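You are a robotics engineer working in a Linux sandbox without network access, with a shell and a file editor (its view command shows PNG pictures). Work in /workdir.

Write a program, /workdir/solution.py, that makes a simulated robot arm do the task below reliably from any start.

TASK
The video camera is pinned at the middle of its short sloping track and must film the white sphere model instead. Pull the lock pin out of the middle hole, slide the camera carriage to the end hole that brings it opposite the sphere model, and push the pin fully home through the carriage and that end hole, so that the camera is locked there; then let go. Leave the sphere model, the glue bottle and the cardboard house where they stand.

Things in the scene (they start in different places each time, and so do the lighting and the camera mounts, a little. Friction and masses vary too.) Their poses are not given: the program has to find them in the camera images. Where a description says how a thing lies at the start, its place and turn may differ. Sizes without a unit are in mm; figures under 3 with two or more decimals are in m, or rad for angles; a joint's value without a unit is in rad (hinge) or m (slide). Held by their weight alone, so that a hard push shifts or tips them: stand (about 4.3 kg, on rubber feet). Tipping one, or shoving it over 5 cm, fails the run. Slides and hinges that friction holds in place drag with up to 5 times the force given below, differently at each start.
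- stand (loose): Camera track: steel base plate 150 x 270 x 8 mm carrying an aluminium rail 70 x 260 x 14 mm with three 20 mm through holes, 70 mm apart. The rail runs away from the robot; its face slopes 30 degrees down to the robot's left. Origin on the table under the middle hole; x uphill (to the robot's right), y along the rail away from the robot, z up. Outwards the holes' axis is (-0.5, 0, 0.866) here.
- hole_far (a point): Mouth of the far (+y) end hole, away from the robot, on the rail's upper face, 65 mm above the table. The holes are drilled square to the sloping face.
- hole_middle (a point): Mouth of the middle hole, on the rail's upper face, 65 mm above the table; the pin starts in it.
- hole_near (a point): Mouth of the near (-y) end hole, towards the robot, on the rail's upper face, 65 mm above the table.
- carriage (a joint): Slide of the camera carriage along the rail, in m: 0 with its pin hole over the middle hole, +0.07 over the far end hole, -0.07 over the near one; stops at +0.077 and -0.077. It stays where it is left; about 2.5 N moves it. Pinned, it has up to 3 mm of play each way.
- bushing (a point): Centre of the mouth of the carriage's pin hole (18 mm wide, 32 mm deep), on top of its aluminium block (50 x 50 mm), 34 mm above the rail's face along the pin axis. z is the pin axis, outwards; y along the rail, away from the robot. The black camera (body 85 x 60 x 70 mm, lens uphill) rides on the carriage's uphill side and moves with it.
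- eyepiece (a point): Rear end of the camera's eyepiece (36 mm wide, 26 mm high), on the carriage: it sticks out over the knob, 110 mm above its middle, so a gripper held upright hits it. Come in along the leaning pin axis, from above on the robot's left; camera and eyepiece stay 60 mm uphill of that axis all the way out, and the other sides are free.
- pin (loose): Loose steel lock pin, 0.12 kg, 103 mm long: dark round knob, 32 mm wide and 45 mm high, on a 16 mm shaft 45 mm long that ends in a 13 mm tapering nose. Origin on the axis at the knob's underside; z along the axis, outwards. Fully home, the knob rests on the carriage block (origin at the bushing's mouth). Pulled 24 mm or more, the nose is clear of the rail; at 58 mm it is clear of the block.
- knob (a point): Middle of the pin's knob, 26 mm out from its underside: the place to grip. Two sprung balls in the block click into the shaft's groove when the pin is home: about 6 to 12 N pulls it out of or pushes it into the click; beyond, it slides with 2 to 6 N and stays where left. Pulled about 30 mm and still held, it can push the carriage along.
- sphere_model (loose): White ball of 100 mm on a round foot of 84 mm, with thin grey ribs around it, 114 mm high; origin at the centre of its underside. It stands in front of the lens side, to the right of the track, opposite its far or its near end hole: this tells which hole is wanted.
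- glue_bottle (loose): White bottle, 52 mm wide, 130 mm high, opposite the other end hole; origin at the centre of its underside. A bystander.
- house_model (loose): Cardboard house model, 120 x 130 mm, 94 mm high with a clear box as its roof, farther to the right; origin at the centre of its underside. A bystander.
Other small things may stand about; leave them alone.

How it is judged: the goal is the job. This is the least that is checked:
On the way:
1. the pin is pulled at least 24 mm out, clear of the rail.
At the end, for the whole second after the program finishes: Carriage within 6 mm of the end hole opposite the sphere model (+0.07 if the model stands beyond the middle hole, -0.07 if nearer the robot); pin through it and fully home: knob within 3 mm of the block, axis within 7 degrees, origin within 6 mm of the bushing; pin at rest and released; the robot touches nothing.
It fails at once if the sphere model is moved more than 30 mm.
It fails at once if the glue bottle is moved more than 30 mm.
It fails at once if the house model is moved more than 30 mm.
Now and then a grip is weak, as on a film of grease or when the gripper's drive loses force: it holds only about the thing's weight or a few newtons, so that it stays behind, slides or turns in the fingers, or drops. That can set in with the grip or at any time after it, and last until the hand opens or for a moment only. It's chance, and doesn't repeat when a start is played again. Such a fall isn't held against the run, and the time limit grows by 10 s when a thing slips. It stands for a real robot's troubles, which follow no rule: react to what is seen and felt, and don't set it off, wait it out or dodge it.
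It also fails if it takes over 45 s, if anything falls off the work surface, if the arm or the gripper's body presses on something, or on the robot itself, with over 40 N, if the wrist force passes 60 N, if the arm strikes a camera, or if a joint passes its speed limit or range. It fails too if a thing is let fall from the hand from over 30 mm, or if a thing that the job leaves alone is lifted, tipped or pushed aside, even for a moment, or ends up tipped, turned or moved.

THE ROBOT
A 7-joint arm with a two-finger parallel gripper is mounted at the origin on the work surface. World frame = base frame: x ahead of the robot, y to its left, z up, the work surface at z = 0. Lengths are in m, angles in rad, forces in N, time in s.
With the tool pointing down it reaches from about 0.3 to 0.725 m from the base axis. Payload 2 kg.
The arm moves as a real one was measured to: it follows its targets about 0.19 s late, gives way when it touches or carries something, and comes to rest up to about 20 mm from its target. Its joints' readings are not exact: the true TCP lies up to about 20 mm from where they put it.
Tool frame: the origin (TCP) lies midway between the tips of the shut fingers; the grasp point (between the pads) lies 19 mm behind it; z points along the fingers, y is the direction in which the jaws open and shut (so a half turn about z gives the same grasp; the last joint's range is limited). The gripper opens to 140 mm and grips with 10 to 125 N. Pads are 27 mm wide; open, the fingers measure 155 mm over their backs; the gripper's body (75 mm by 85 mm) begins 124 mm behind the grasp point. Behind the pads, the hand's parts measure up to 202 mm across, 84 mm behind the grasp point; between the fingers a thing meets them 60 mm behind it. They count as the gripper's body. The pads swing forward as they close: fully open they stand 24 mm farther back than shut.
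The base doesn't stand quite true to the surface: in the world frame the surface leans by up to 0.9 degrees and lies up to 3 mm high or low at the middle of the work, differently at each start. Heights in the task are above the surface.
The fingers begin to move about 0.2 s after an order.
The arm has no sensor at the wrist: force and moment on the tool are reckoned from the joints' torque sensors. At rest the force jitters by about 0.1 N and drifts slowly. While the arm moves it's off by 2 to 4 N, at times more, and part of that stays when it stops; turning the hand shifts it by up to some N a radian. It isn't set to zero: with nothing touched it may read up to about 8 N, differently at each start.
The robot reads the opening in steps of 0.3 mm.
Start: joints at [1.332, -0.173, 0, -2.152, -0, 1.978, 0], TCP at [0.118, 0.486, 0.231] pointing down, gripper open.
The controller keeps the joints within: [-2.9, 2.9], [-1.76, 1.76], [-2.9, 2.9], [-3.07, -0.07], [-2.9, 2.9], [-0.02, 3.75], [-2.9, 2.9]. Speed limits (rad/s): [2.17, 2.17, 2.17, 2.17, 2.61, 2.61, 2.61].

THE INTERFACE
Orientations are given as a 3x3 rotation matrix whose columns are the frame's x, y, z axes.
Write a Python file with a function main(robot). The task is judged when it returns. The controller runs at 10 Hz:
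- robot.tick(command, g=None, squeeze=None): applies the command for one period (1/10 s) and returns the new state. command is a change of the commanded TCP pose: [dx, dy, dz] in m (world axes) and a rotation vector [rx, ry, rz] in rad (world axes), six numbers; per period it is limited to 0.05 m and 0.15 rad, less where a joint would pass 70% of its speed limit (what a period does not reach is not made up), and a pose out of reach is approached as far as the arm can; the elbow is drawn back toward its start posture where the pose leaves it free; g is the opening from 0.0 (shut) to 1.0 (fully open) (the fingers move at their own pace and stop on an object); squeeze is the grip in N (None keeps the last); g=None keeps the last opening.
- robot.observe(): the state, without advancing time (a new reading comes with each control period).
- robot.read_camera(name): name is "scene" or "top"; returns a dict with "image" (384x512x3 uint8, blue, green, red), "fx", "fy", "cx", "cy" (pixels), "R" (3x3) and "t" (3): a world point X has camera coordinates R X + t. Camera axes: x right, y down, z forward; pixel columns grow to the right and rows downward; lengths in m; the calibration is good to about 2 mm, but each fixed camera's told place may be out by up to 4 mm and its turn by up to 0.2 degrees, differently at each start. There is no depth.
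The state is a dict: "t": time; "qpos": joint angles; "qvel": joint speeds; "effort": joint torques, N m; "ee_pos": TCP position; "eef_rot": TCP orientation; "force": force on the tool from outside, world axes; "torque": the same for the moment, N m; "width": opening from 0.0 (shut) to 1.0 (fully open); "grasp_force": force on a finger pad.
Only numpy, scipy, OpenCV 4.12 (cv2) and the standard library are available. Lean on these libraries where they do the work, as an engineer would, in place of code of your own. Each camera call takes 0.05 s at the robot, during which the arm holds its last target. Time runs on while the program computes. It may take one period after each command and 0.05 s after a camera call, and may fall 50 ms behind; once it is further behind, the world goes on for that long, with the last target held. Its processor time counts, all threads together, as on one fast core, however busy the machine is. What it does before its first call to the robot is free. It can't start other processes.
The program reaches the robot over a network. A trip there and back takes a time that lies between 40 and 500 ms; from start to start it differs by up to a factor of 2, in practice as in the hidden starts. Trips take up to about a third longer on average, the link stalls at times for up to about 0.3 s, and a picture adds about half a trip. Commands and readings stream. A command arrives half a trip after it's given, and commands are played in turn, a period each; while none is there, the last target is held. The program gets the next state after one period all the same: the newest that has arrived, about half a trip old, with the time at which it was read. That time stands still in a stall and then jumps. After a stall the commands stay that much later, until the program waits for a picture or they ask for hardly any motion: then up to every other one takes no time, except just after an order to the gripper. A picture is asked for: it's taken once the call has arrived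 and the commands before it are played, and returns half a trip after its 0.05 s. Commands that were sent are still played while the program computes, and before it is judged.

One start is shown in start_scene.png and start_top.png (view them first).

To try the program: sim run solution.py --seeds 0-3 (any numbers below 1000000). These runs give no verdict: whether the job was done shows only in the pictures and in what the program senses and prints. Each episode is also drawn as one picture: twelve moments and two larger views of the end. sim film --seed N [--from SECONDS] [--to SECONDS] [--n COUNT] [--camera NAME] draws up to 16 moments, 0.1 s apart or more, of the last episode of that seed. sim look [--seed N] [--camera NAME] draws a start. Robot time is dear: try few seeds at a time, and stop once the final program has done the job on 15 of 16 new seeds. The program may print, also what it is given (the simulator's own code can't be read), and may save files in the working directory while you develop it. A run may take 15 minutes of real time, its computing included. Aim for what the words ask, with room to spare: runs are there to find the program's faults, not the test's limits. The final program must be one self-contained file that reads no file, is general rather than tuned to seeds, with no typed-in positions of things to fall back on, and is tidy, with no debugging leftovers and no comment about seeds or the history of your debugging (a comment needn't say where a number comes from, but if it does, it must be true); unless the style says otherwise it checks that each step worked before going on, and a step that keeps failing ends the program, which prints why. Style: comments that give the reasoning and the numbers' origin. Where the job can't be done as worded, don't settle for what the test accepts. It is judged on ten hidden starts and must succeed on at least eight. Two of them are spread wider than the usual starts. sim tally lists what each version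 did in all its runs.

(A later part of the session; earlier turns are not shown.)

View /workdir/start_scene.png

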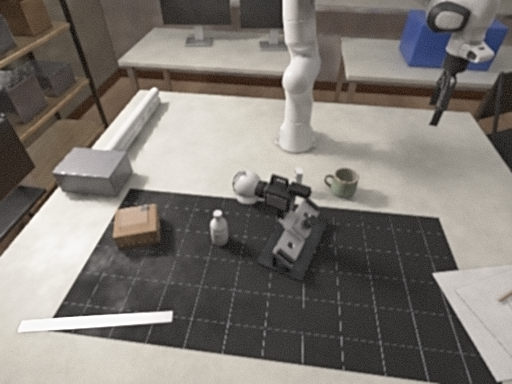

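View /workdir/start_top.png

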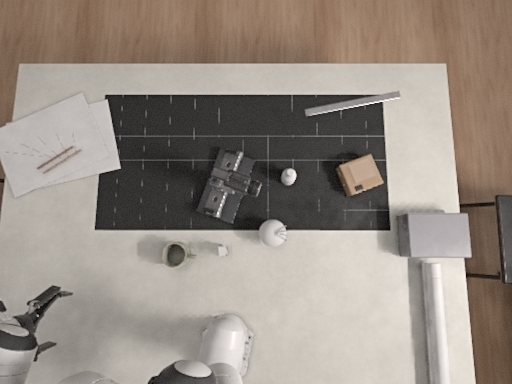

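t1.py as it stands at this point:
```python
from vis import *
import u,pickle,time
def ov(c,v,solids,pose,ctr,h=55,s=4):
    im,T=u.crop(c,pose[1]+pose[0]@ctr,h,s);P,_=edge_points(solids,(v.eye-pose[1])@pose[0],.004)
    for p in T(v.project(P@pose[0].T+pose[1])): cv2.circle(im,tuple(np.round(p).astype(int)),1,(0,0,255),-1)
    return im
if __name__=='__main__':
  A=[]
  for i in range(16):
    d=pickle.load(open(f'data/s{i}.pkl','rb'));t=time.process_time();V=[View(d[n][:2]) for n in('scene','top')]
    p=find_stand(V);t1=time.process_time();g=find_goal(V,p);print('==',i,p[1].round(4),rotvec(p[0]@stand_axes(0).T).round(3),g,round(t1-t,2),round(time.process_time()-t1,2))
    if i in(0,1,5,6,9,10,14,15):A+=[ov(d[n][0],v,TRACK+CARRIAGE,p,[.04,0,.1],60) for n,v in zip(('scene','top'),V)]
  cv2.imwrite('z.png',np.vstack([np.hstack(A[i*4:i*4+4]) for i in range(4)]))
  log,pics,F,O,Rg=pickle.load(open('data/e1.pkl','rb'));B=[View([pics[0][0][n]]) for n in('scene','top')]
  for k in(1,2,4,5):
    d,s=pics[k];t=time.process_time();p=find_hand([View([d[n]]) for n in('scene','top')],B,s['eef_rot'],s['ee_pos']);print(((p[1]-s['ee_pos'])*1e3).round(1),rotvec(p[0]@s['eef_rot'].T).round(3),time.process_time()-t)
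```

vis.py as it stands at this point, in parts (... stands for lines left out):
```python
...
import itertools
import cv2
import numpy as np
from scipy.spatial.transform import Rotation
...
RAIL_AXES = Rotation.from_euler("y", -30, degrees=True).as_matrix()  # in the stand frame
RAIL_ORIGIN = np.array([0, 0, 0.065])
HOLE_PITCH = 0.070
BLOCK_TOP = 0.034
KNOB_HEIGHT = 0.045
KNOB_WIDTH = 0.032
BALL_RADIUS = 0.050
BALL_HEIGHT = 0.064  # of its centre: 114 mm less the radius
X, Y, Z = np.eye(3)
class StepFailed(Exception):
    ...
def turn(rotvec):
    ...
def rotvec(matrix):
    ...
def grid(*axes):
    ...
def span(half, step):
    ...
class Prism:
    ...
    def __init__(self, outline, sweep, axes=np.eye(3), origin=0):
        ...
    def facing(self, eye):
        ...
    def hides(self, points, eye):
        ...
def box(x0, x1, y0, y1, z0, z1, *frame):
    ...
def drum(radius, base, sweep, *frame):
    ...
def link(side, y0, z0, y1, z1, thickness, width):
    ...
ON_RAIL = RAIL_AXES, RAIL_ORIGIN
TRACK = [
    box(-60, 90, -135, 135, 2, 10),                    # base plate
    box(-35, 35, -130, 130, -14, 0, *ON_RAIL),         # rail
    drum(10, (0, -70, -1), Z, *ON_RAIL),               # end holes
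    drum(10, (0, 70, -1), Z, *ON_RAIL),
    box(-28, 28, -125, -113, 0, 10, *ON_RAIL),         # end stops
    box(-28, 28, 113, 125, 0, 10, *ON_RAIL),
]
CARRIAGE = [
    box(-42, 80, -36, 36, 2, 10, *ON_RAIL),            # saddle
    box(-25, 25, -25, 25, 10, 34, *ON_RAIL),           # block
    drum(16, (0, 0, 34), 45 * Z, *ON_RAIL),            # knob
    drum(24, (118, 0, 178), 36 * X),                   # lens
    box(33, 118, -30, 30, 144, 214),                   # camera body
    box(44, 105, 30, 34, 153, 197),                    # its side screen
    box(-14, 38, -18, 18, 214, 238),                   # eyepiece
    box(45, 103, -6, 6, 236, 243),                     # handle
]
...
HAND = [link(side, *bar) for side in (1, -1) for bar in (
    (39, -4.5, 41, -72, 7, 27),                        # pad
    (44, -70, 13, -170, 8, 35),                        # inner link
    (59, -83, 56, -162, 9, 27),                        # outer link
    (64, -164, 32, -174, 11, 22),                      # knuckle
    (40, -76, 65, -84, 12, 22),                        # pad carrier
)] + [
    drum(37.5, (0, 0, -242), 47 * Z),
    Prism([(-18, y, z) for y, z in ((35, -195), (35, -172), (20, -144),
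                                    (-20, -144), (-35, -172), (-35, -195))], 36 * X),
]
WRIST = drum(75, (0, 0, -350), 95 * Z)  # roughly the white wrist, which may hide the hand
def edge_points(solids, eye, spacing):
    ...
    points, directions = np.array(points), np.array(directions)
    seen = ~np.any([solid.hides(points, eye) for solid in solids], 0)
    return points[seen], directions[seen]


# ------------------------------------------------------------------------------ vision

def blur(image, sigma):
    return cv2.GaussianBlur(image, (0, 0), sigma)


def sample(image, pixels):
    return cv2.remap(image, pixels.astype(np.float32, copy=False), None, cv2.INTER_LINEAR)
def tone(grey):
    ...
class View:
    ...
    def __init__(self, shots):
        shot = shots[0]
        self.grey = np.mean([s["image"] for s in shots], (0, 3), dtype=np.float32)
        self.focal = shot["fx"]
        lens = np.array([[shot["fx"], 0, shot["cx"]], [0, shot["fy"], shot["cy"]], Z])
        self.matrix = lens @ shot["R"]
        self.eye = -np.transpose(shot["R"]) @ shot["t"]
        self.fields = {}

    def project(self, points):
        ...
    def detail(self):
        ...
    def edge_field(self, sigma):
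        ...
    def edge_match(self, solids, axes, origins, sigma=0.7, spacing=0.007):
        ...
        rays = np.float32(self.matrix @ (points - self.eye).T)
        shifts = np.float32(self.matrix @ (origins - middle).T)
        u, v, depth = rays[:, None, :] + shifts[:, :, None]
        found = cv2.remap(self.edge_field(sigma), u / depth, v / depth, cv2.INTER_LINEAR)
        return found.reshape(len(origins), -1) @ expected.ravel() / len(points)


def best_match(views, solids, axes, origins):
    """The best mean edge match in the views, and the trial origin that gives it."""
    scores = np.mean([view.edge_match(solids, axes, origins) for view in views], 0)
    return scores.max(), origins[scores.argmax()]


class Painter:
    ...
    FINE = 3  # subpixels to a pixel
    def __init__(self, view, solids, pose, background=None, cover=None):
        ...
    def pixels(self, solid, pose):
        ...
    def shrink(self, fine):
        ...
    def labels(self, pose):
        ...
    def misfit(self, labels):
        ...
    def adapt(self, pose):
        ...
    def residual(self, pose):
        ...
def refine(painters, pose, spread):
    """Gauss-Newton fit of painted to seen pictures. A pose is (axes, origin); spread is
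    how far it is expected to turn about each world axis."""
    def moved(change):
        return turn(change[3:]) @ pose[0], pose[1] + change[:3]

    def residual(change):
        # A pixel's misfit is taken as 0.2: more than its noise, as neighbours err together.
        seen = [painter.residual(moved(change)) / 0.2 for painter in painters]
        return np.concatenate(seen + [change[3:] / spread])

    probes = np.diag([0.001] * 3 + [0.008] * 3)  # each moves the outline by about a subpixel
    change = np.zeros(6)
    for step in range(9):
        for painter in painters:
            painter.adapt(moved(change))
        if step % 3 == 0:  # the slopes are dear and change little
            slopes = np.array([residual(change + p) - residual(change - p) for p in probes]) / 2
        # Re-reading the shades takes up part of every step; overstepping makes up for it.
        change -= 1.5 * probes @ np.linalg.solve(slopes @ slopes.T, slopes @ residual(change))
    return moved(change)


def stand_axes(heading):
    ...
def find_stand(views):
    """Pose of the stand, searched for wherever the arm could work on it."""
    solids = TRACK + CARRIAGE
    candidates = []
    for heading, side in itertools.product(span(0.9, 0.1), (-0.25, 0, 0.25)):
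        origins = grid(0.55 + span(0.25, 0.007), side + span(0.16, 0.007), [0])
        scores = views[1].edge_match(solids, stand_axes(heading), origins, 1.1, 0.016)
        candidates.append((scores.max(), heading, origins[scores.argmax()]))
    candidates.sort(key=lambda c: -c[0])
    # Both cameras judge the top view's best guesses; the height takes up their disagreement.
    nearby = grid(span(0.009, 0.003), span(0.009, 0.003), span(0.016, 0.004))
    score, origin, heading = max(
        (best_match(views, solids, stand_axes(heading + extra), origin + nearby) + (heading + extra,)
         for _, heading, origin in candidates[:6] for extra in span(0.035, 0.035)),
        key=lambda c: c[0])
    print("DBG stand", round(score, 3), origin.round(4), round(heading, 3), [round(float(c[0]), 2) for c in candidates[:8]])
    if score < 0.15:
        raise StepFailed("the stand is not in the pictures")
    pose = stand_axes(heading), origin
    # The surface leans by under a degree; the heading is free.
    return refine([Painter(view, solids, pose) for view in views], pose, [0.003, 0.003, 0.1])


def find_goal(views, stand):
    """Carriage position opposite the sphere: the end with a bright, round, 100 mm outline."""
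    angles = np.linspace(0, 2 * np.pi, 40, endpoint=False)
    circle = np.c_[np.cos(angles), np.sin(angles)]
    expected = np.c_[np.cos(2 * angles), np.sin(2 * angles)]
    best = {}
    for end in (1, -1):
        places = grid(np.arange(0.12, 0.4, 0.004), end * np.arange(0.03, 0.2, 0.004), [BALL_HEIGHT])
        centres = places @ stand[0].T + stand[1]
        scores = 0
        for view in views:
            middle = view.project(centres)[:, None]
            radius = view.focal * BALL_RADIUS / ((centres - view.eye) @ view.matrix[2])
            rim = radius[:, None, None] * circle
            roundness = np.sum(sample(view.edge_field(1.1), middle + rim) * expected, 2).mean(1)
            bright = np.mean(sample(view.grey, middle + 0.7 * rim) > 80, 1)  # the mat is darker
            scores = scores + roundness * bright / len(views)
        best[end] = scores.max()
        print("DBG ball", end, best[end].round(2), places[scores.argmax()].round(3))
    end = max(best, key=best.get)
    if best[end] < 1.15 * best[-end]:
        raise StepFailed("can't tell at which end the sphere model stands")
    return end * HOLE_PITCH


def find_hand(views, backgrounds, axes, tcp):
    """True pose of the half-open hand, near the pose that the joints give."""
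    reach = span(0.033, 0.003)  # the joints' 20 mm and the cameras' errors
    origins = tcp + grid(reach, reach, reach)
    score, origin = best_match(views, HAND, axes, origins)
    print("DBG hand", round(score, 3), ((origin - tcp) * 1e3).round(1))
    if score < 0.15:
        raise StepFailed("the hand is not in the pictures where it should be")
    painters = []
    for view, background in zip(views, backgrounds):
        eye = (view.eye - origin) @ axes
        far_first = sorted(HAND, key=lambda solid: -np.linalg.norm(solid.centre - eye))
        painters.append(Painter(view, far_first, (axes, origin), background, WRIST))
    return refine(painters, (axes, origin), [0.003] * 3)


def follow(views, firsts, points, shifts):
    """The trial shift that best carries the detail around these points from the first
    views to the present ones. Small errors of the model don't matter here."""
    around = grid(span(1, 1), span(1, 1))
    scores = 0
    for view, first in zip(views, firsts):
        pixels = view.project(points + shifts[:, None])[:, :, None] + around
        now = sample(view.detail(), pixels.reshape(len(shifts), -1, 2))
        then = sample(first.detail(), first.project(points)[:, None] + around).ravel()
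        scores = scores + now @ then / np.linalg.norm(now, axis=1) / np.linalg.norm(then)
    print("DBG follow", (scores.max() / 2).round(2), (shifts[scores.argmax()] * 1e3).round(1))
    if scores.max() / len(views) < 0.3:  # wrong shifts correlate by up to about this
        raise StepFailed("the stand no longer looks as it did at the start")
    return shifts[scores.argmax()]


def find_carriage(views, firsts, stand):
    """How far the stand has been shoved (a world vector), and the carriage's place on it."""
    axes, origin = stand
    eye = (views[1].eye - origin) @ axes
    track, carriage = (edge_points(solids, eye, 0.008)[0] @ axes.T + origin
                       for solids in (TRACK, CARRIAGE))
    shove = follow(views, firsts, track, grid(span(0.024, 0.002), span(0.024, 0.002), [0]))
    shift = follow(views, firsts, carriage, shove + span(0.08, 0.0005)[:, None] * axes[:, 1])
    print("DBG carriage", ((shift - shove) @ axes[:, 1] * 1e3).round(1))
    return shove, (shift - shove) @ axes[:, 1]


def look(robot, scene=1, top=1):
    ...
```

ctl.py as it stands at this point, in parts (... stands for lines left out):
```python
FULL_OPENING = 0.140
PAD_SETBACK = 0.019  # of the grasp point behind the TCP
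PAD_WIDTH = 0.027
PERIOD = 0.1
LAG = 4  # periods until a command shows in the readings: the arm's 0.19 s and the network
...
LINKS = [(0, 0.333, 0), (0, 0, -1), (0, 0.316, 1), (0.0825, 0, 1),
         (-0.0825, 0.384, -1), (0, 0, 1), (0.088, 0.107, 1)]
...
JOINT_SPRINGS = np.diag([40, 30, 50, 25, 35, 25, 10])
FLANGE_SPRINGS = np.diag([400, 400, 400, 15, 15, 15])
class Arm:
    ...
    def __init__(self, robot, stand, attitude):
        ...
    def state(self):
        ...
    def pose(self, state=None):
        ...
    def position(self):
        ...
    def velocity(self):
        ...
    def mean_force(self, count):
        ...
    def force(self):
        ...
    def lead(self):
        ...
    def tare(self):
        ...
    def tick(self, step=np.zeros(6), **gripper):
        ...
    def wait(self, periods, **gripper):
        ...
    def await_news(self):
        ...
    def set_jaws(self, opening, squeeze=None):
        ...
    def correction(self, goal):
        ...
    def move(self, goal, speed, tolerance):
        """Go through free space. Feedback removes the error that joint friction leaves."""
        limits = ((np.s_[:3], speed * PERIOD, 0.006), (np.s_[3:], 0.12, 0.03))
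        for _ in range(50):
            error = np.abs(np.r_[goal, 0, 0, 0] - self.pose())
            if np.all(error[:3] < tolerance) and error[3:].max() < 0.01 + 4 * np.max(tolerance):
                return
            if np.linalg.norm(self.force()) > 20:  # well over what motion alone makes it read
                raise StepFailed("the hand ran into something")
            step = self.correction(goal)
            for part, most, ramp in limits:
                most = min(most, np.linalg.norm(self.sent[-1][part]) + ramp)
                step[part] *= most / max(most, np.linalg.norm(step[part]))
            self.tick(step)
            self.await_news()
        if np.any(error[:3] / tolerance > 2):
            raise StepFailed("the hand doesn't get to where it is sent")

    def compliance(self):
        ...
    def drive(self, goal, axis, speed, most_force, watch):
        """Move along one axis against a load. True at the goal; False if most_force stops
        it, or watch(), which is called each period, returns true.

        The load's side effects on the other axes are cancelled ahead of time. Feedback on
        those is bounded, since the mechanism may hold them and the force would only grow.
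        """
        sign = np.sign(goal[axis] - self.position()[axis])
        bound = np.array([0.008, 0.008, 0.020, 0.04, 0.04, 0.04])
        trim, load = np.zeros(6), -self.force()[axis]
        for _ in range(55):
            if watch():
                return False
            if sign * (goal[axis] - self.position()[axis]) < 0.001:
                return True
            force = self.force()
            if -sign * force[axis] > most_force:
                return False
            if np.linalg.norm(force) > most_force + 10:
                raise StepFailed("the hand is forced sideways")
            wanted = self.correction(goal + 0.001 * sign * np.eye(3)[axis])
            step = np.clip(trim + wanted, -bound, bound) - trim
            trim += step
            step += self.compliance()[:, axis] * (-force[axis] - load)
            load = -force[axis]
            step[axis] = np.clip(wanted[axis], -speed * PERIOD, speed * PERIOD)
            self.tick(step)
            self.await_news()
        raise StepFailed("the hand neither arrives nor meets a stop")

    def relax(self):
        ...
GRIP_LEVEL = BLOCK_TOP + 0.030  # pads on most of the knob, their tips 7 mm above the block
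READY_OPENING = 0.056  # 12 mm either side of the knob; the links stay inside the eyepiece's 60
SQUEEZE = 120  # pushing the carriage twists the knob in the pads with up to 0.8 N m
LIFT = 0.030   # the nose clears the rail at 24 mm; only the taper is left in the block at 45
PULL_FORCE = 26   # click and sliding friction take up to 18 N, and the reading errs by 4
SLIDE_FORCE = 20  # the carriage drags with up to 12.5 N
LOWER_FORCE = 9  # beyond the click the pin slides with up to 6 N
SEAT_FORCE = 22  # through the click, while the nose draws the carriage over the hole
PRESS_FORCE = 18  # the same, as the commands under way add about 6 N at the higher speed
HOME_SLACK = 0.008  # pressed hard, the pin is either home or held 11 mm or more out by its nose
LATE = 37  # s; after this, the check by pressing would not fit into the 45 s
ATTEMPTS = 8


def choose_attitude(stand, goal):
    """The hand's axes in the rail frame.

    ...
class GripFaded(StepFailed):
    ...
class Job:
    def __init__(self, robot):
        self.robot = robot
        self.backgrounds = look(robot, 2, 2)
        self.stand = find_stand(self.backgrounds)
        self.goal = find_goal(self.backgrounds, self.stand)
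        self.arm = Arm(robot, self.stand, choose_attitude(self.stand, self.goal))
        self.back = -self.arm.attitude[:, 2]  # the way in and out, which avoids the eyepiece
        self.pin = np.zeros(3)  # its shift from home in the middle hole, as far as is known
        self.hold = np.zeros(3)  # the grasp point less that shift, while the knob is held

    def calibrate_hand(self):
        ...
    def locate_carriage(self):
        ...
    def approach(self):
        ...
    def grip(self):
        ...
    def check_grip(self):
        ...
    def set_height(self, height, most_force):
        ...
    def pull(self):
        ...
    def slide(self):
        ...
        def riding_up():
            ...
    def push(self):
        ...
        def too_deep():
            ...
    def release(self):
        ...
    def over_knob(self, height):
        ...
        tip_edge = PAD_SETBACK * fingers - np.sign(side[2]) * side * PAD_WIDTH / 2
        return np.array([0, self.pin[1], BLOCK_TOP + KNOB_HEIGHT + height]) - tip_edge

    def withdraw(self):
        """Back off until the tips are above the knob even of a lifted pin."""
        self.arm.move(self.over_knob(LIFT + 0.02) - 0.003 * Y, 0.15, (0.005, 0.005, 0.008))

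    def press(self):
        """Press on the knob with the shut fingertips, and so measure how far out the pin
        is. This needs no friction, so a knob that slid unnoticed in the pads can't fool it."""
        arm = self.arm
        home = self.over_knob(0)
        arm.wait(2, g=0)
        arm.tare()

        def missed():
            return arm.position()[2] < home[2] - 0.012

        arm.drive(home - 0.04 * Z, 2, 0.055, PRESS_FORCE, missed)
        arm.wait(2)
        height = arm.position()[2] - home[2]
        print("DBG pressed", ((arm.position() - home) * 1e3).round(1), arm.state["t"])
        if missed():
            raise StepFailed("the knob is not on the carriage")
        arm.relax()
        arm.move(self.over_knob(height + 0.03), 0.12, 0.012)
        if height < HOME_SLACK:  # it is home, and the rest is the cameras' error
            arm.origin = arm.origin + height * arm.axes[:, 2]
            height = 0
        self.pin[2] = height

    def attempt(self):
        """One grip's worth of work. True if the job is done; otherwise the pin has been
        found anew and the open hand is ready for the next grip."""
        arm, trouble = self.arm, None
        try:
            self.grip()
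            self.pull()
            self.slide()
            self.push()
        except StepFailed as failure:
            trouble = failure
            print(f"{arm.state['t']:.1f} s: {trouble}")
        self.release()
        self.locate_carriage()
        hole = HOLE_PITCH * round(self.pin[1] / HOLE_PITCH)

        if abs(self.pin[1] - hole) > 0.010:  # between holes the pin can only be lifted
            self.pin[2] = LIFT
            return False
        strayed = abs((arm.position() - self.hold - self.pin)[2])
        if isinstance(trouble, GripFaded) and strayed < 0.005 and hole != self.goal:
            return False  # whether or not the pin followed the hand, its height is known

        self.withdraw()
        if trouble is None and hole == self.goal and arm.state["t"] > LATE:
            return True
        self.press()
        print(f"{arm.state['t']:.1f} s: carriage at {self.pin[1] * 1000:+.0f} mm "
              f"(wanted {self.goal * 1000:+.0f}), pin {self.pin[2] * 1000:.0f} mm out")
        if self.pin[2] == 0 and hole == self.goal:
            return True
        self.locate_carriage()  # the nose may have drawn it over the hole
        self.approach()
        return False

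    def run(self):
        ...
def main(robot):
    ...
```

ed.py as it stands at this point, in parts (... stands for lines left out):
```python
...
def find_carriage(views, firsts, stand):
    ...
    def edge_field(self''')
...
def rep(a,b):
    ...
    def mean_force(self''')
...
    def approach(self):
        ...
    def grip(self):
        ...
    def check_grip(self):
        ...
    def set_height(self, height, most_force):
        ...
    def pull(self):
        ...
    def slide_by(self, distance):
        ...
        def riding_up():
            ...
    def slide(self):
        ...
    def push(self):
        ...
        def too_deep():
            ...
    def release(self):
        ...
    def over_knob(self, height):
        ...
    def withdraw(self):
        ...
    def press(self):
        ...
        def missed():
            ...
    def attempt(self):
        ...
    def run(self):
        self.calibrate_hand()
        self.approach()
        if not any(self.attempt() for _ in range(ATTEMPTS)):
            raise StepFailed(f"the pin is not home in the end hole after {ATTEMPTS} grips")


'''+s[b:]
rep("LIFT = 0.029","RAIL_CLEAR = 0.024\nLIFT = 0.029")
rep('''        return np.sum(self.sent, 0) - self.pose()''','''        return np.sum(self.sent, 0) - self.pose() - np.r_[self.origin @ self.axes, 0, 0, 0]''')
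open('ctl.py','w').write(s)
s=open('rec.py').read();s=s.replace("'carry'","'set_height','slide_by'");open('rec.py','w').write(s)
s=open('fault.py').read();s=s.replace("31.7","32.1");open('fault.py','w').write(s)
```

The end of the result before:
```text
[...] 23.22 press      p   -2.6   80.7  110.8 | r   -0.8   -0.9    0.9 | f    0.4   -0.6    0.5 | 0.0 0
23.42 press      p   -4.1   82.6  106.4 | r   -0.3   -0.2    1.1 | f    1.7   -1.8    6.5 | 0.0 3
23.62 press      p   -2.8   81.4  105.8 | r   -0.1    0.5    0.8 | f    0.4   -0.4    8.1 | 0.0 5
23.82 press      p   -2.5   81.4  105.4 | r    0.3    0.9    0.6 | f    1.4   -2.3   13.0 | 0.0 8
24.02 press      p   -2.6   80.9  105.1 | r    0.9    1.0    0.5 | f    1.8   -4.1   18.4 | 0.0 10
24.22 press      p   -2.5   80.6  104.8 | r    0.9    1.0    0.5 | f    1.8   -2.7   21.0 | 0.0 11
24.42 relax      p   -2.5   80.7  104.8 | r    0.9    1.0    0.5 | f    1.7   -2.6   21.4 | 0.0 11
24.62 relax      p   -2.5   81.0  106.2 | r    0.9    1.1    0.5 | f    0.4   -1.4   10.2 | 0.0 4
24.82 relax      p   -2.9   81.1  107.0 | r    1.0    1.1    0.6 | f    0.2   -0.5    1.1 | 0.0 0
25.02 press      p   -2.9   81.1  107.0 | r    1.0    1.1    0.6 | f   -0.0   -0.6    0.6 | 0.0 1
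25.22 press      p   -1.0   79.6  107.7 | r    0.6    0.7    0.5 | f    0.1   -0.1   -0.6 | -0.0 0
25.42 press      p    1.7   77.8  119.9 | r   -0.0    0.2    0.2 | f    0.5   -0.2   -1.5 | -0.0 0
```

```bash
cd /workdir; cat > ed2.py <<'E'
def rep(a,b):
    global s
    assert a in s,a
    s=s.replace(a,b)
s=open('vis.py').read()
rep('''def best_match(views, solids, axes, origins):''','''def best_match(views, solids, axes, origins, penalty=0):''')
rep('''for view in views], 0)
    return scores.max(), origins''','''for view in views], 0) - penalty
    return scores.max(), origins''')
rep('''    origins = tcp + grid(reach, reach, reach)
    score, origin = best_match(views, HAND, axes, origins)
''','''    offsets = grid(reach, reach, reach)
    # The hand is faint from above, so a far-off match has to be the better by some margin.
    penalty = 0.03 * np.sum((offsets / 0.025) ** 2, 1)
    score, origin = best_match(views, HAND, axes, tcp + offsets, penalty)
''')
rep('''    return refine(painters, (axes, origin)''','''    # The pictures say little about its turn: left free, that would swing the fingertips astray.
    return refine(painters, (axes, origin)''')
rep("if score < 0.15:","if score < LEAST_MATCH:")
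rep('''def blur(image''','''LEAST_MATCH = 0.15  # edge match; about half of what stand and hand reach in their true places


def blur(image''')
rep('''        self.grey = np.mean([s["image"] for s in shots], (0, 3), dtype=np.float32)
''','''        blue, green, red = cv2.split(np.mean([s["image"] for s in shots], 0, dtype=np.float32))
        self.grey = (blue + green + red) / 3
        # Lighter than the mat, even in shadow, and paler than cardboard.
        self.white = np.float32((self.grey > 80) & (np.abs(red - blue) < 0.25 * self.grey))
''')
rep('''bright = np.mean(sample(view.grey, middle + 0.7 * rim) > 80, 1)  # the mat is darker''','''whiteness = sample(view.white, middle + 0.7 * rim).mean(1)''')
rep("roundness * bright","roundness * whiteness");rep("a bright, round","a white, round")
rep('''        places = grid(np.arange(0.12''','''        # Anywhere in front of the lens on this half of the rail.
        places = grid(np.arange(0.12''')
rep('''    """The trial shift that best carries the detail around these points from the first
    views to the present ones. Small errors of the model don't matter here."""''','''    """The trial shift that best carries the detail around these points from the first views
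    to the present ones, and its correlation. Small errors of the model don't matter here."""''')
rep('''    if scores.max() / len(views) < 0.3:  # wrong shifts correlate by up to about this
        raise StepFailed("the stand no longer looks as it did at the start")
    return shifts[scores.argmax()]''','''    return shifts[scores.argmax()], scores.max() / len(views)''')
rep('''    shove = follow(''','''    shove, _ = follow(''')
rep('''    shift = follow(views, firsts, carriage, shove + span(0.08, 0.0005)[:, None] * axes[:, 1])
''','''    travel = span(0.08, 0.0005)[:, None] * axes[:, 1]
    shift, correlation = follow(views, firsts, carriage, shove + travel)
    if correlation < 0.28:  # wrong places reach about this, the right one about twice as much
        raise StepFailed("the carriage can't be made out on the rail")
''')
rep('''    # The surface leans by under a degree; the heading is free.''','''    # The surface leans by under a degree, so only the heading is left free.''')
rep('''    """Gauss-Newton fit of painted to seen pictures. A pose is (axes, origin); spread is
    how far it is expected to turn about each world axis."""''','''    """Gauss-Newton fit of painted to seen pictures. A pose is (axes, origin); the smaller
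    the spread about a world axis, the less it may turn about it."""''')
open('vis.py','w').write(s)
s=open('ctl.py').read()
rep('''HOME_SLACK = 0.008  # pressed hard, the pin is either home or held 11 mm or more out by its nose
''','''# Pressed hard, the pin is either home or held at least 11 mm out (24 less the nose's 13).
# The press measures this to about 4 mm.
HOME_SLACK = 0.006
''')
rep('''    def press(self):''','''    def press(self, slack):''')
rep('''        if missed():
            raise StepFailed("the knob is not on the carriage")
        arm.relax()
        arm.move(self.over_knob(height + 0.03), 0.12, 0.012)
        if height < HOME_SLACK:''','''        found = not missed()
        arm.relax()
        arm.move(self.over_knob(height + 0.03), 0.12, 0.012)
        if not found:
            raise StepFailed("the fingertips don't find the knob")
        if height < slack:''')
rep('''        self.press()
''','''        # A push that ended at the level of the first grip is evidence too, and earns more slack.
        self.press(HOME_SLACK if trouble else 1.5 * HOME_SLACK)
''')
rep('''        self.pin = np.zeros(3)''','''        self.pin = np.zeros(3)''')
rep('''        bound = np.array(''','''        # At 3 mm a newton, these stay under 3 N sideways and match the pin's friction along it.
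        bound = np.array(''')
rep('''        limits = ((np.s_''','''        # Largest step, and its largest growth, for shift and turn: within the controller's limits.
        limits = ((np.s_''')
rep("RAIL_CLEAR = 0.024\nLIFT = 0.029   # the nose clears the rail at 24 mm; only the taper is left in the block at 45","RAIL_CLEAR = 0.024\nLIFT = 0.029  # the pull overshoots by about 2 mm; at 45 only the taper would be left in the block")
open('ctl.py','w').write(s)
E
python3 ed2.py; cat > mk.sh <<'E'
cd /workdir; cat vis.py ctl.py | grep -v '"DBG' > solution.py; python3 -m py_compile solution.py
E
bash mk.sh; awk 'length>100{print FILENAME": "FNR}' solution.py; OPENBLAS_NUM_THREADS=1 python3 t1.py | grep -v 'DBG stand' | cut -c1-44 | paste - - -; sed -n '/^# -* arm/,$p' solution.py
```

```text
solution.py: 336
DBG ball 1 0.11 [0.24  0.094 0.064]	DBG ball -1 0.5 [ 0.224 -0.094  0.064]	== 0 [0.6256 0.0781 0.0161] [-0.008 -0.001 -
DBG ball 1 0.09 [0.26  0.114 0.064]	DBG ball -1 0.5 [ 0.248 -0.114  0.064]	== 1 [ 0.5658  0.2748 -0.0026] [0.01  0.002 
DBG ball 1 0.76 [0.228 0.102 0.064]	DBG ball -1 0.09 [ 0.316 -0.198  0.064]	== 2 [0.6513 0.1154 0.0078] [-0.006 -0.002 -
DBG ball 1 0.09 [0.216 0.114 0.064]	DBG ball -1 0.51 [ 0.244 -0.11   0.064]	== 3 [0.5587 0.0308 0.0009] [-0.011 -0.011 -
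DBG ball 1 0.74 [0.236 0.118 0.064]	DBG ball -1 0.08 [ 0.34  -0.19   0.064]	== 4 [ 0.6439 -0.0061  0.0033] [-0.003  0.00
DBG ball 1 0.63 [0.228 0.098 0.064]	DBG ball -1 0.18 [ 0.192 -0.078  0.064]	== 5 [0.4757 0.1301 0.0044] [-0.002 -0.001 -
DBG ball 1 0.12 [0.22  0.13  0.064]	DBG ball -1 0.37 [ 0.256 -0.122  0.064]	== 6 [ 0.5828 -0.0385  0.001 ] [-0.001  0.00
DBG ball 1 0.74 [0.256 0.118 0.064]	DBG ball -1 0.08 [ 0.304 -0.13   0.064]	== 7 [0.6065 0.0336 0.0058] [-0.001 -0.006 -
DBG ball 1 0.11 [0.26  0.102 0.064]	DBG ball -1 0.65 [ 0.236 -0.118  0.064]	== 8 [ 0.5868  0.1475 -0.0018] [-0.003 -0.00
DBG ball 1 0.11 [0.24  0.09  0.064]	DBG ball -1 0.6 [ 0.228 -0.126  0.064]	== 9 [0.6295 0.0441 0.0046] [-0.001  0.002 -
DBG ball 1 0.1 [0.236 0.106 0.064]	DBG ball -1 0.3 [ 0.244 -0.106  0.064]	== 10 [ 0.5514 -0.0486  0.0013] [ 0.003  0.0
DBG ball 1 0.09 [0.256 0.122 0.064]	DBG ball -1 0.25 [ 0.244 -0.106  0.064]	== 11 [ 0.5506  0.0763 -0.0024] [ 0.004 -0.0
DBG ball 1 0.1 [0.248 0.13  0.064]	DBG ball -1 0.47 [ 0.248 -0.122  0.064]	== 12 [ 0.5913  0.2211 -0.0031] [-0.01  -0.0
DBG ball 1 0.77 [0.228 0.122 0.064]	DBG ball -1 0.1 [ 0.316 -0.186  0.064]	== 13 [0.6152 0.1916 0.0049] [-0.008  0.    
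DBG ball 1 0.11 [0.272 0.11  0.064]	DBG ball -1 0.6 [ 0.232 -0.102  0.064]	== 14 [ 0.6065  0.0449 -0.0016] [-0.    -0.0
DBG ball 1 0.74 [0.24  0.106 0.064]	DBG ball -1 0.13 [ 0.212 -0.174  0.064]	== 15 [0.5782 0.2451 0.0017] [-0.003 -0.002 
DBG hand 0.364 [-6.  0. -9.]	[-5.7  1.4 -9.8] [ 0.    -0.002 -0.001] 0.18	DBG hand 0.278 [-6.  0. -9.]
[ -8.    1.5 -10. ] [ 0.002  0.002 -0.003] 0	DBG hand 0.27 [-6.  0. -9.]	[-5.4  1.  -8.8] [ 0.002 -0.002  0.002] 0.11
DBG hand 0.226 [-9.  0. -9.]	[-11.3   1.6 -11.7] [ 0.005  0.001 -0.006] 0	
# ------------------------------------------------------------------------------ arm

FULL_OPENING = 0.140
PAD_SETBACK = 0.019  # of the grasp point behind the TCP
PAD_WIDTH = 0.027
PERIOD = 0.1
LAG = 4  # periods until a command shows in the readings: the arm's 0.19 s and the network

# The arm's links (a Franka's; modified Denavit-Hartenberg a, d, and alpha in right angles).
LINKS = [(0, 0.333, 0), (0, 0, -1), (0, 0.316, 1), (0.0825, 0, 1),
         (-0.0825, 0.384, -1), (0, 0, 1), (0.088, 0.107, 1)]
# Springs at the joints and at the flange that reproduce the arm's logged give to about
# 3 mm. It is soft: a newton moves the pads by 3 mm, partly sideways, and turns them.
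JOINT_SPRINGS = np.diag([40, 30, 50, 25, 35, 25, 10])
FLANGE_SPRINGS = np.diag([400, 400, 400, 15, 15, 15])


class Arm:
    """Steers the grasp point in the rail frame, with the hand at a fixed attitude.
    Vectors of six hold a shift and a rotation vector."""

    def __init__(self, robot, stand, attitude):
        self.robot, self.attitude = robot, attitude
        self.axes = stand[0] @ RAIL_AXES
        self.origin = stand[0] @ RAIL_ORIGIN + stand[1]
        self.twist, self.shift = np.eye(3), np.zeros(3)  # from reported to true tool pose
        self.states = [robot.observe()]
        self.sent = [np.zeros(6)] * LAG
        self.tare()

    @property
    def state(self):
        return self.states[-1]

    def pose(self, state=None):
        """Grasp point, and the hand's turn away from its attitude."""
        state = state or self.state
        tool = self.axes.T @ self.twist @ state["eef_rot"]
        tcp = (state["ee_pos"] + self.shift - self.origin) @ self.axes
        return np.r_[tcp - PAD_SETBACK * tool[:, 2], rotvec(tool @ self.attitude.T)]

    def position(self):
        return self.pose()[:3]

    def velocity(self):
        earlier = next(s for s in self.states[::-1] if s["t"] < self.state["t"] - 0.8 * PERIOD)
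        return (self.position() - self.pose(earlier)[:3]) / (self.state["t"] - earlier["t"])

    def mean_force(self, count):
        return np.mean([state["force"] for state in self.states[-count:]], 0) @ self.axes

    def force(self):
        return self.mean_force(2) - self.idle_force

    def lead(self):
        """How far the target is ahead of the hand, apart from a constant."""
        return np.sum(self.sent, 0) - self.pose() - np.r_[self.origin @ self.axes, 0, 0, 0]

    def tare(self):
        """Note force and lead while the hand is still and touches nothing."""
        self.idle_force, self.idle_lead = self.mean_force(6), self.lead()

    def tick(self, step=np.zeros(6), **gripper):
        command = np.r_[self.axes @ step[:3], self.axes @ step[3:]]
        self.states.append(self.robot.tick(command, **gripper))
        self.sent.append(step)

    def wait(self, periods, **gripper):
        for _ in range(periods):
            self.tick(**gripper)
        self.await_news()

    def await_news(self):
        """Hold still while the link stalls, rather than act twice on the same reading."""
        for _ in range(10):
            if len(self.states) < 2 or self.state["t"] > self.states[-2]["t"]:
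                return
            self.tick()

    def set_jaws(self, opening, squeeze=None):
        """Order an opening and wait until the fingers are there or have met something."""
        self.wait(3, g=opening / FULL_OPENING, squeeze=squeeze)
        start = self.states[-4]["width"] * FULL_OPENING
        for _ in range(12):
            before, now = (state["width"] * FULL_OPENING for state in self.states[-2:])
            if abs(now - opening) < 0.002 or abs(now - before) < 0.001 < abs(now - start):
                return
            self.wait(1)

    def correction(self, goal):
        """Half of the error that the commands still under way will leave."""
        return 0.5 * (np.r_[goal, 0, 0, 0] - self.pose() - np.sum(self.sent[-LAG:], 0))

    def move(self, goal, speed, tolerance):
        """Go through free space. Feedback removes the error that joint friction leaves."""
        # Largest step, and its largest growth, for shift and turn: within the controller's limits.
        limits = ((np.s_[:3], speed * PERIOD, 0.006), (np.s_[3:], 0.12, 0.03))
        for _ in range(50):
            error = np.abs(np.r_[goal, 0, 0, 0] - self.pose())
            if np.all(error[:3] < tolerance) and error[3:].max() < 0.01 + 4 * np.max(tolerance):
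                return
            if np.linalg.norm(self.force()) > 20:  # well over what motion alone makes it read
                raise StepFailed("the hand ran into something")
            step = self.correction(goal)
            for part, most, ramp in limits:
                most = min(most, np.linalg.norm(self.sent[-1][part]) + ramp)
                step[part] *= most / max(most, np.linalg.norm(step[part]))
            self.tick(step)
            self.await_news()
        if np.any(error[:3] / tolerance > 2):
            raise StepFailed("the hand doesn't get to where it is sent")

    def compliance(self):
        """Shift and turn of the hand per newton at the fingertips (6 x 3)."""
        frame, point, axes, pivots = np.eye(3), np.zeros(3), [], []
        for (a, d, alpha), angle in zip(LINKS, self.state["qpos"]):
            point = point + a * frame[:, 0]
            frame = frame @ turn(X * alpha * np.pi / 2) @ turn(Z * angle)
            point = point + d * frame[:, 2]
            axes.append(frame[:, 2])
            pivots.append(point)
        flange, tip = (np.c_[np.cross(axes, p - np.array(pivots)) @ self.axes, axes @ self.axes].T
                       for p in (point, self.state["ee_pos"]))
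        return tip @ np.linalg.solve(JOINT_SPRINGS + flange.T @ FLANGE_SPRINGS @ flange, tip[:3].T)

    def drive(self, goal, axis, speed, most_force, watch):
        """Move along one axis against a load. True at the goal; False if most_force stops
        it, or watch(), which is called each period, returns true.

        The load's side effects on the other axes are cancelled ahead of time. Feedback on
        those is bounded, since the mechanism may hold them and the force would only grow.
        """
        sign = np.sign(goal[axis] - self.position()[axis])
        # At 3 mm a newton, these stay under 3 N sideways and match the pin's friction along it.
        bound = np.array([0.008, 0.008, 0.020, 0.04, 0.04, 0.04])
        trim, load = np.zeros(6), -self.force()[axis]
        for _ in range(55):
            if watch():
                return False
            if sign * (goal[axis] - self.position()[axis]) < 0.001:
                return True
            force = self.force()
            if -sign * force[axis] > most_force:
                return False
            if np.linalg.norm(force) > most_force + 10:
                raise StepFailed("the hand is forced sideways")
            # Aiming 2 mm beyond avoids a long creep against friction.
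            wanted = self.correction(goal + 0.002 * sign * np.eye(3)[axis])
            step = np.clip(trim + wanted, -bound, bound) - trim
            trim += step
            step += self.compliance()[:, axis] * (-force[axis] - load)
            load = -force[axis]
            step[axis] = np.clip(wanted[axis], -speed * PERIOD, speed * PERIOD)
            self.tick(step)
            self.await_news()
        raise StepFailed("the hand neither arrives nor meets a stop")

    def relax(self):
        """Bring the target back to the hand, so that the arm is no longer a loaded spring."""
        slack = self.idle_lead - self.lead()
        periods = 1 + int(np.linalg.norm(slack[:3]) / 0.02)
        for _ in range(periods):
            self.tick(slack / periods)
        self.wait(LAG)


# ------------------------------------------------------------------------------ the job

GRIP_LEVEL = BLOCK_TOP + 0.030  # pads on most of the knob, their tips 7 mm above the block
READY_OPENING = 0.056  # 12 mm either side of the knob; the links stay inside the eyepiece's 60
SQUEEZE = 120  # pushing the carriage twists the knob in the pads with up to 0.8 N m
RAIL_CLEAR = 0.024
LIFT = 0.029  # the pull overshoots by about 2 mm; at 45 only the taper would be left in the block
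PULL_FORCE = 26   # click and sliding friction take up to 18 N, and the reading errs by 4
SLIDE_FORCE = 20  # the carriage drags with up to 12.5 N
LOWER_FORCE = 9  # beyond the click the pin slides with up to 6 N
SEAT_FORCE = 22  # through the click, while the nose draws the carriage over the hole
PRESS_FORCE = 18  # the same, as the commands under way add about 6 N at the higher speed
# Pressed hard, the pin is either home or held at least 11 mm out (24 less the nose's 13).
# The press measures this to about 4 mm.
HOME_SLACK = 0.006
LATE = 39  # s; after this, the check by pressing would not fit into the 45 s
ATTEMPTS = 8


def choose_attitude(stand, goal):
    """The hand's axes in the rail frame.

    Straight along the pin the far holes are often out of reach. But with the jaws across
    the rail the hand can lean towards the robot, and the pads still lie flat on the round
    knob. It leans 24 degrees to keep its knuckles away from the eyepiece, and more if the
    wrist (0.33 m behind the pads) would be over 0.72 m from the shoulder, of 0.8 at most.
    """
    for lean in np.radians(np.arange(24, 51, 2)):
        fingers = np.array([0, np.sin(lean), -np.cos(lean)])
        wrist = np.array([0, max(goal, 0), 0.12]) - 0.33 * fingers
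        wrist = stand[0] @ (RAIL_AXES @ wrist + RAIL_ORIGIN) + stand[1]
        if np.linalg.norm(wrist - LINKS[0][1] * Z) < 0.72:
            break
    return np.c_[np.cross(X, fingers), X, fingers]


class GripFaded(StepFailed):
    """The pads' force has dropped while the knob is still between them."""


class Job:
    def __init__(self, robot):
        self.robot = robot
        self.firsts = look(robot, 2, 2)
        self.stand = find_stand(self.firsts)
        self.goal = find_goal(self.firsts, self.stand)
        self.arm = Arm(robot, self.stand, choose_attitude(self.stand, self.goal))
        self.back = -self.arm.attitude[:, 2]  # the way in and out, which avoids the eyepiece
        self.shove = np.zeros(3)  # of the stand since the first pictures
        self.pin = np.zeros(3)  # its shift from home in the middle hole, as far as is known
        self.hold = np.zeros(3)  # the grasp point less that shift, while the knob is held

    def calibrate_hand(self):
        """Hover clear of everything, even if 20 mm out, and see where the hand really is."""
        arm = self.arm
        hover = np.array([-0.02, -0.04, 0.18])
        arm.tick(g=0.5)
        arm.move(hover + 0.05 * Z, 0.35, 0.10)
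        arm.move(hover, 0.25, 0.012)
        arm.wait(3)
        views = look(self.robot, 1, 2)  # from above it is black on black: average the noise
        arm.wait(1)
        axes, tcp = find_hand(views, self.firsts, arm.state["eef_rot"], arm.state["ee_pos"])
        arm.twist, arm.shift = axes @ arm.state["eef_rot"].T, tcp - arm.state["ee_pos"]
        arm.tare()

    def locate_carriage(self):
        """The carriage's place, by sight. The rail frame follows the stand if that has moved."""
        shove, place = find_carriage(look(self.robot), self.firsts, self.stand)
        self.arm.origin = self.arm.origin + shove - self.shove
        self.shove = shove
        return place

    def approach(self):
        self.arm.tick(g=READY_OPENING / FULL_OPENING)
        self.arm.move(self.pin + GRIP_LEVEL * Z + 0.05 * self.back, 0.12, (0.005, 0.01, 0.01))

    def grip(self):
        arm = self.arm
        arm.move(self.pin + GRIP_LEVEL * Z, 0.07, (0.004, 0.0045, 0.003))
        arm.wait(2)
        arm.tare()
        arm.set_jaws(0, SQUEEZE)
        self.hold = arm.position() - self.pin
        self.check_grip()

    def check_grip(self):
        """Fail unless the knob is firmly held; while it is, it goes where the hand goes."""
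        state = self.arm.state
        if not -0.010 < state["width"] * FULL_OPENING - KNOB_WIDTH < 0.005:  # the pads yield
            raise StepFailed("the knob is not between the pads")
        if state["grasp_force"] < SQUEEZE / 3:
            raise GripFaded("the grip has gone weak")
        self.pin[1:] = (self.arm.position() - self.hold)[1:]

    def set_height(self, height, most_force):
        """Draw the held pin out or in: slowly, so that few commands are under way when the
        click lets go. The arm is then relaxed, or the pull left in it would go on lifting."""
        goal = self.hold + (0, self.pin[1], height)
        arrived = self.arm.drive(goal, 2, 0.03, most_force, self.check_grip)
        self.arm.relax()
        self.check_grip()
        return arrived

    def pull(self):
        if self.pin[2] < LIFT - 0.003 and not self.set_height(LIFT, PULL_FORCE):
            raise StepFailed("the pin doesn't come out")
        if self.pin[2] > LIFT + 0.007:  # it leapt out of a stiff click
            self.set_height(LIFT + 0.003, LOWER_FORCE)

    def slide_by(self, distance):
        """Push the carriage along with the pin. A knob that has shifted in the pads can turn
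        in them, and the push then levers the pin out of the block: stop at the first sign."""
        speed = 0.04

        def riding_up():
            self.check_grip()
            if abs(self.arm.velocity()[1]) > 1.7 * speed:  # the loaded arm springs forward
                raise StepFailed("the knob slipped in the pads")
            return self.pin[2] > LIFT + 0.009

        goal = self.hold + (0, self.pin[1] + distance, LIFT + 0.001)
        if self.arm.drive(goal, 1, speed, SLIDE_FORCE, riding_up):
            return
        if not riding_up():
            raise StepFailed("the carriage is blocked; the pin may have stayed in the rail")
        self.arm.relax()
        self.set_height(LIFT, LOWER_FORCE)
        raise StepFailed("the pin rode up")

    def slide(self):
        """Bring the carriage over the hole, to within the 3 mm that the pin has play for.
        A pin that leans in the bushing makes it trail the hand, so sight has the last word."""
        remaining = self.goal - self.pin[1]
        for _ in range(3):
            self.slide_by(remaining)
            self.arm.wait(1)
            place = self.locate_carriage()
            self.arm.wait(1)
            self.hold[1] = self.arm.position()[1] - place
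            self.check_grip()
            remaining = self.goal - place
            if abs(remaining) < 0.0033:
                self.arm.relax()
                return
            if abs(remaining) > 0.012:
                break
        raise StepFailed("the carriage doesn't keep up with the hand")

    def push(self):
        """Push the pin in, aiming well beyond home so that it is the stop that ends the stroke."""
        def too_deep():
            self.check_grip()
            return self.pin[2] < -0.005

        self.arm.drive(self.arm.position() - 0.06 * Z, 2, 0.045, SEAT_FORCE, too_deep)
        if abs(self.pin[2]) > 0.004:
            raise StepFailed(f"the push ended {self.pin[2] * 1000:+.0f} mm from home")

    def release(self):
        self.arm.relax()
        self.arm.set_jaws(READY_OPENING)

    def over_knob(self, height):
        """Grasp point that puts the shut tips' lower edge this far above a knob that is home."""
        side, _, fingers = self.arm.attitude.T
        tip_edge = PAD_SETBACK * fingers - np.sign(side[2]) * side * PAD_WIDTH / 2
        return np.array([0, self.pin[1], BLOCK_TOP + KNOB_HEIGHT + height]) - tip_edge

    def withdraw(self):
        """Back off until the tips are above the knob even of a lifted pin."""
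        self.arm.move(self.over_knob(LIFT + 0.022), 0.15, (0.005, 0.005, 0.008))

    def press(self, slack):
        """Press on the knob with the shut fingertips, and so measure how far out the pin
        is. This needs no friction, so a knob that slid unnoticed in the pads can't fool it."""
        arm = self.arm
        home = self.over_knob(0)
        arm.wait(2, g=0)
        arm.tare()

        def missed():
            return arm.position()[2] < home[2] - 0.012

        arm.drive(home - 0.04 * Z, 2, 0.055, PRESS_FORCE, missed)
        arm.wait(2)
        height = arm.position()[2] - home[2]
        found = not missed()
        arm.relax()
        arm.move(self.over_knob(height + 0.03), 0.12, 0.012)
        if not found:
            raise StepFailed("the fingertips don't find the knob")
        if height < slack:  # it is home, and the rest is the cameras' error
            arm.origin = arm.origin + height * arm.axes[:, 2]
            height = 0
        self.pin[2] = height

    def attempt(self):
        """One grip's worth of work. True if the job is done; otherwise the pin has been
        found anew and the open hand is ready for the next grip."""
        arm, trouble = self.arm, None
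        try:
            self.grip()
            self.pull()
            self.slide()
            self.push()
        except StepFailed as failure:
            trouble = failure
            print(f"{arm.state['t']:.1f} s: {trouble}")
        self.release()
        self.pin[1] = self.locate_carriage()
        hole = HOLE_PITCH * round(self.pin[1] / HOLE_PITCH)

        if abs(self.pin[1] - hole) > 0.015:  # between holes the pin can only be lifted
            self.pin[2] = np.clip(self.pin[2], RAIL_CLEAR, LIFT)
            return False
        strayed = abs((arm.position() - self.hold - self.pin)[2])
        if isinstance(trouble, GripFaded) and strayed < 0.005 and hole != self.goal:
            return False  # whether or not the pin followed the hand, its height is known

        self.withdraw()
        if trouble is None and hole == self.goal and arm.state["t"] > LATE:
            return True
        # A push that ended at the level of the first grip is evidence too, and earns more slack.
        self.press(HOME_SLACK if trouble else 1.5 * HOME_SLACK)
        print(f"{arm.state['t']:.1f} s: carriage at {self.pin[1] * 1000:+.0f} mm "
              f"(wanted {self.goal * 1000:+.0f}), pin {self.pin[2] * 1000:.0f} mm out")
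        if self.pin[2] == 0 and hole == self.goal:
            return True
        self.pin[1] = self.locate_carriage()  # the nose may have drawn it over the hole
        self.approach()
        return False

    def run(self):
        self.calibrate_hand()
        self.approach()
        if not any(self.attempt() for _ in range(ATTEMPTS)):
            raise StepFailed(f"the pin is not home in the end hole after {ATTEMPTS} grips")


def main(robot):
    try:
        Job(robot).run()
        print("The camera is locked opposite the sphere model.")
    except StepFailed as trouble:
        print(f"Giving up: {trouble}.")
```

```bash
cd /workdir; python3 - <<'E'
def rep(a,b):
    global s
    assert a in s,a
    s=s.replace(a,b)
s=open('ctl.py').read()
rep('''                return
            self.tick()
''','''                return
            self.tick()
            self.sent.pop()  # the commands before the stall still count as under way
''')
rep("np.clip(self.pin[2], RAIL_CLEAR, LIFT)","max(self.pin[2], RAIL_CLEAR)")
rep('''        print(f"{arm.state['t']:.1f} s: carriage at {self.pin[1] * 1000:+.0f} mm "
              f"(wanted {self.goal * 1000:+.0f}), pin {self.pin[2] * 1000:.0f} mm out")
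''','')
rep('''        if height < slack:''','''        print(f"{arm.state['t']:.1f} s: carriage seen at {self.pin[1] * 1000:+.0f} mm "
              f"(wanted {self.goal * 1000:+.0f}), knob felt {height * 1000:+.0f} mm from home")
        if height < slack:''')
rep("RAIL_CLEAR = 0.024\n","RAIL_CLEAR = 0.024  # pulled this far, the nose is clear of the rail\n")
rep("PULL_FORCE = 26   #","PULL_FORCE = 26  #")
rep("ATTEMPTS = 8\n","ATTEMPTS = 8  # weak grips can come several in a row, and gripping again is quick\n")
rep("at the level of the first grip","at home")
open('ctl.py','w').write(s)
s=open('vis.py').read()
rep('''        (best_match(views, solids, stand_axes(heading + extra), origin + nearby) + (heading + extra,)
         for _, heading, origin in candidates[:6] for extra in span(0.035, 0.035)),''','''        (best_match(views, solids, stand_axes(angle), origin + nearby) + (angle,)
         for _, heading, origin in candidates[:6] for angle in heading + span(0.035, 0.035)),''')
open('vis.py','w').write(s)
E
bash mk.sh; sim run solution.py --seeds 100-105
```

```text
seed 100: ran (25.68 s, 0.83 s of it while the program computed)
  peaks (forces smoothed over 0.04 s; joint_speed as a share of its limit): {'wrist_N': 29.59, 'joint_speed': 0.41}
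  printed:
    24.3 s: carriage seen at -69 mm (wanted -70), knob felt +0 mm from home
    The camera is locked opposite the sphere model.
seed 101: ran (32.36 s, 0.82 s of it while the program computed)
  peaks (forces smoothed over 0.04 s; joint_speed as a share of its limit): {'wrist_N': 29.23, 'joint_speed': 0.4}
  printed:
    13.9 s: the knob slipped in the pads
    30.9 s: carriage seen at +70 mm (wanted +70), knob felt -2 mm from home
    The camera is locked opposite the sphere model.
seed 102: ran (26.05 s, 0.83 s of it while the program computed)
  peaks (forces smoothed over 0.04 s; joint_speed as a share of its limit): {'wrist_N': 26.61, 'joint_speed': 0.38}
  printed:
    24.6 s: carriage seen at +72 mm (wanted +70), knob felt -4 mm from home
    The camera is locked opposite the sphere model.
seed 103: ran (31.29 s, 0.83 s of it while the program computed)
  peaks (forces smoothed over 0.04 s; joint_speed as a share of its limit): {'wrist_N': 29.68, 'joint_speed': 0.42}
  printed:
    9.6 s: the grip has gone weak
    29.8 s: carriage seen at +72 mm (wanted +70), knob felt -11 mm from home
    The camera is locked opposite the sphere model.
seed 104: ran (30.97 s, 0.72 s of it while the program computed)
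  peaks (forces smoothed over 0.04 s; joint_speed as a share of its limit): {'wrist_N': 28.22, 'joint_speed': 0.37}
  printed:
    9.3 s: the grip has gone weak
    11.7 s: the grip has gone weak
    29.6 s: carriage seen at +72 mm (wanted +70), knob felt -1 mm from home
    The camera is locked opposite the sphere model.
seed 105: ran (27.53 s, 0.83 s of it while the program computed)
  peaks (forces smoothed over 0.04 s; joint_speed as a share of its limit): {'wrist_N': 31.2, 'joint_speed': 0.4}
  printed:
    26.1 s: carriage seen at -72 mm (wanted -70), knob felt -6 mm from home
    The camera is locked opposite the sphere model.
seed 100 drawn, picture: /workdir/pics/film_44_100.png
seed 101 drawn, picture: /workdir/pics/film_44_101.png
seed 102 drawn, picture: /workdir/pics/film_44_102.png
seed 103 drawn, picture: /workdir/pics/film_44_103.png
seed 104 drawn, picture: /workdir/pics/film_44_104.png
seed 105 drawn, picture: /workdir/pics/film_44_105.png
6 run
```

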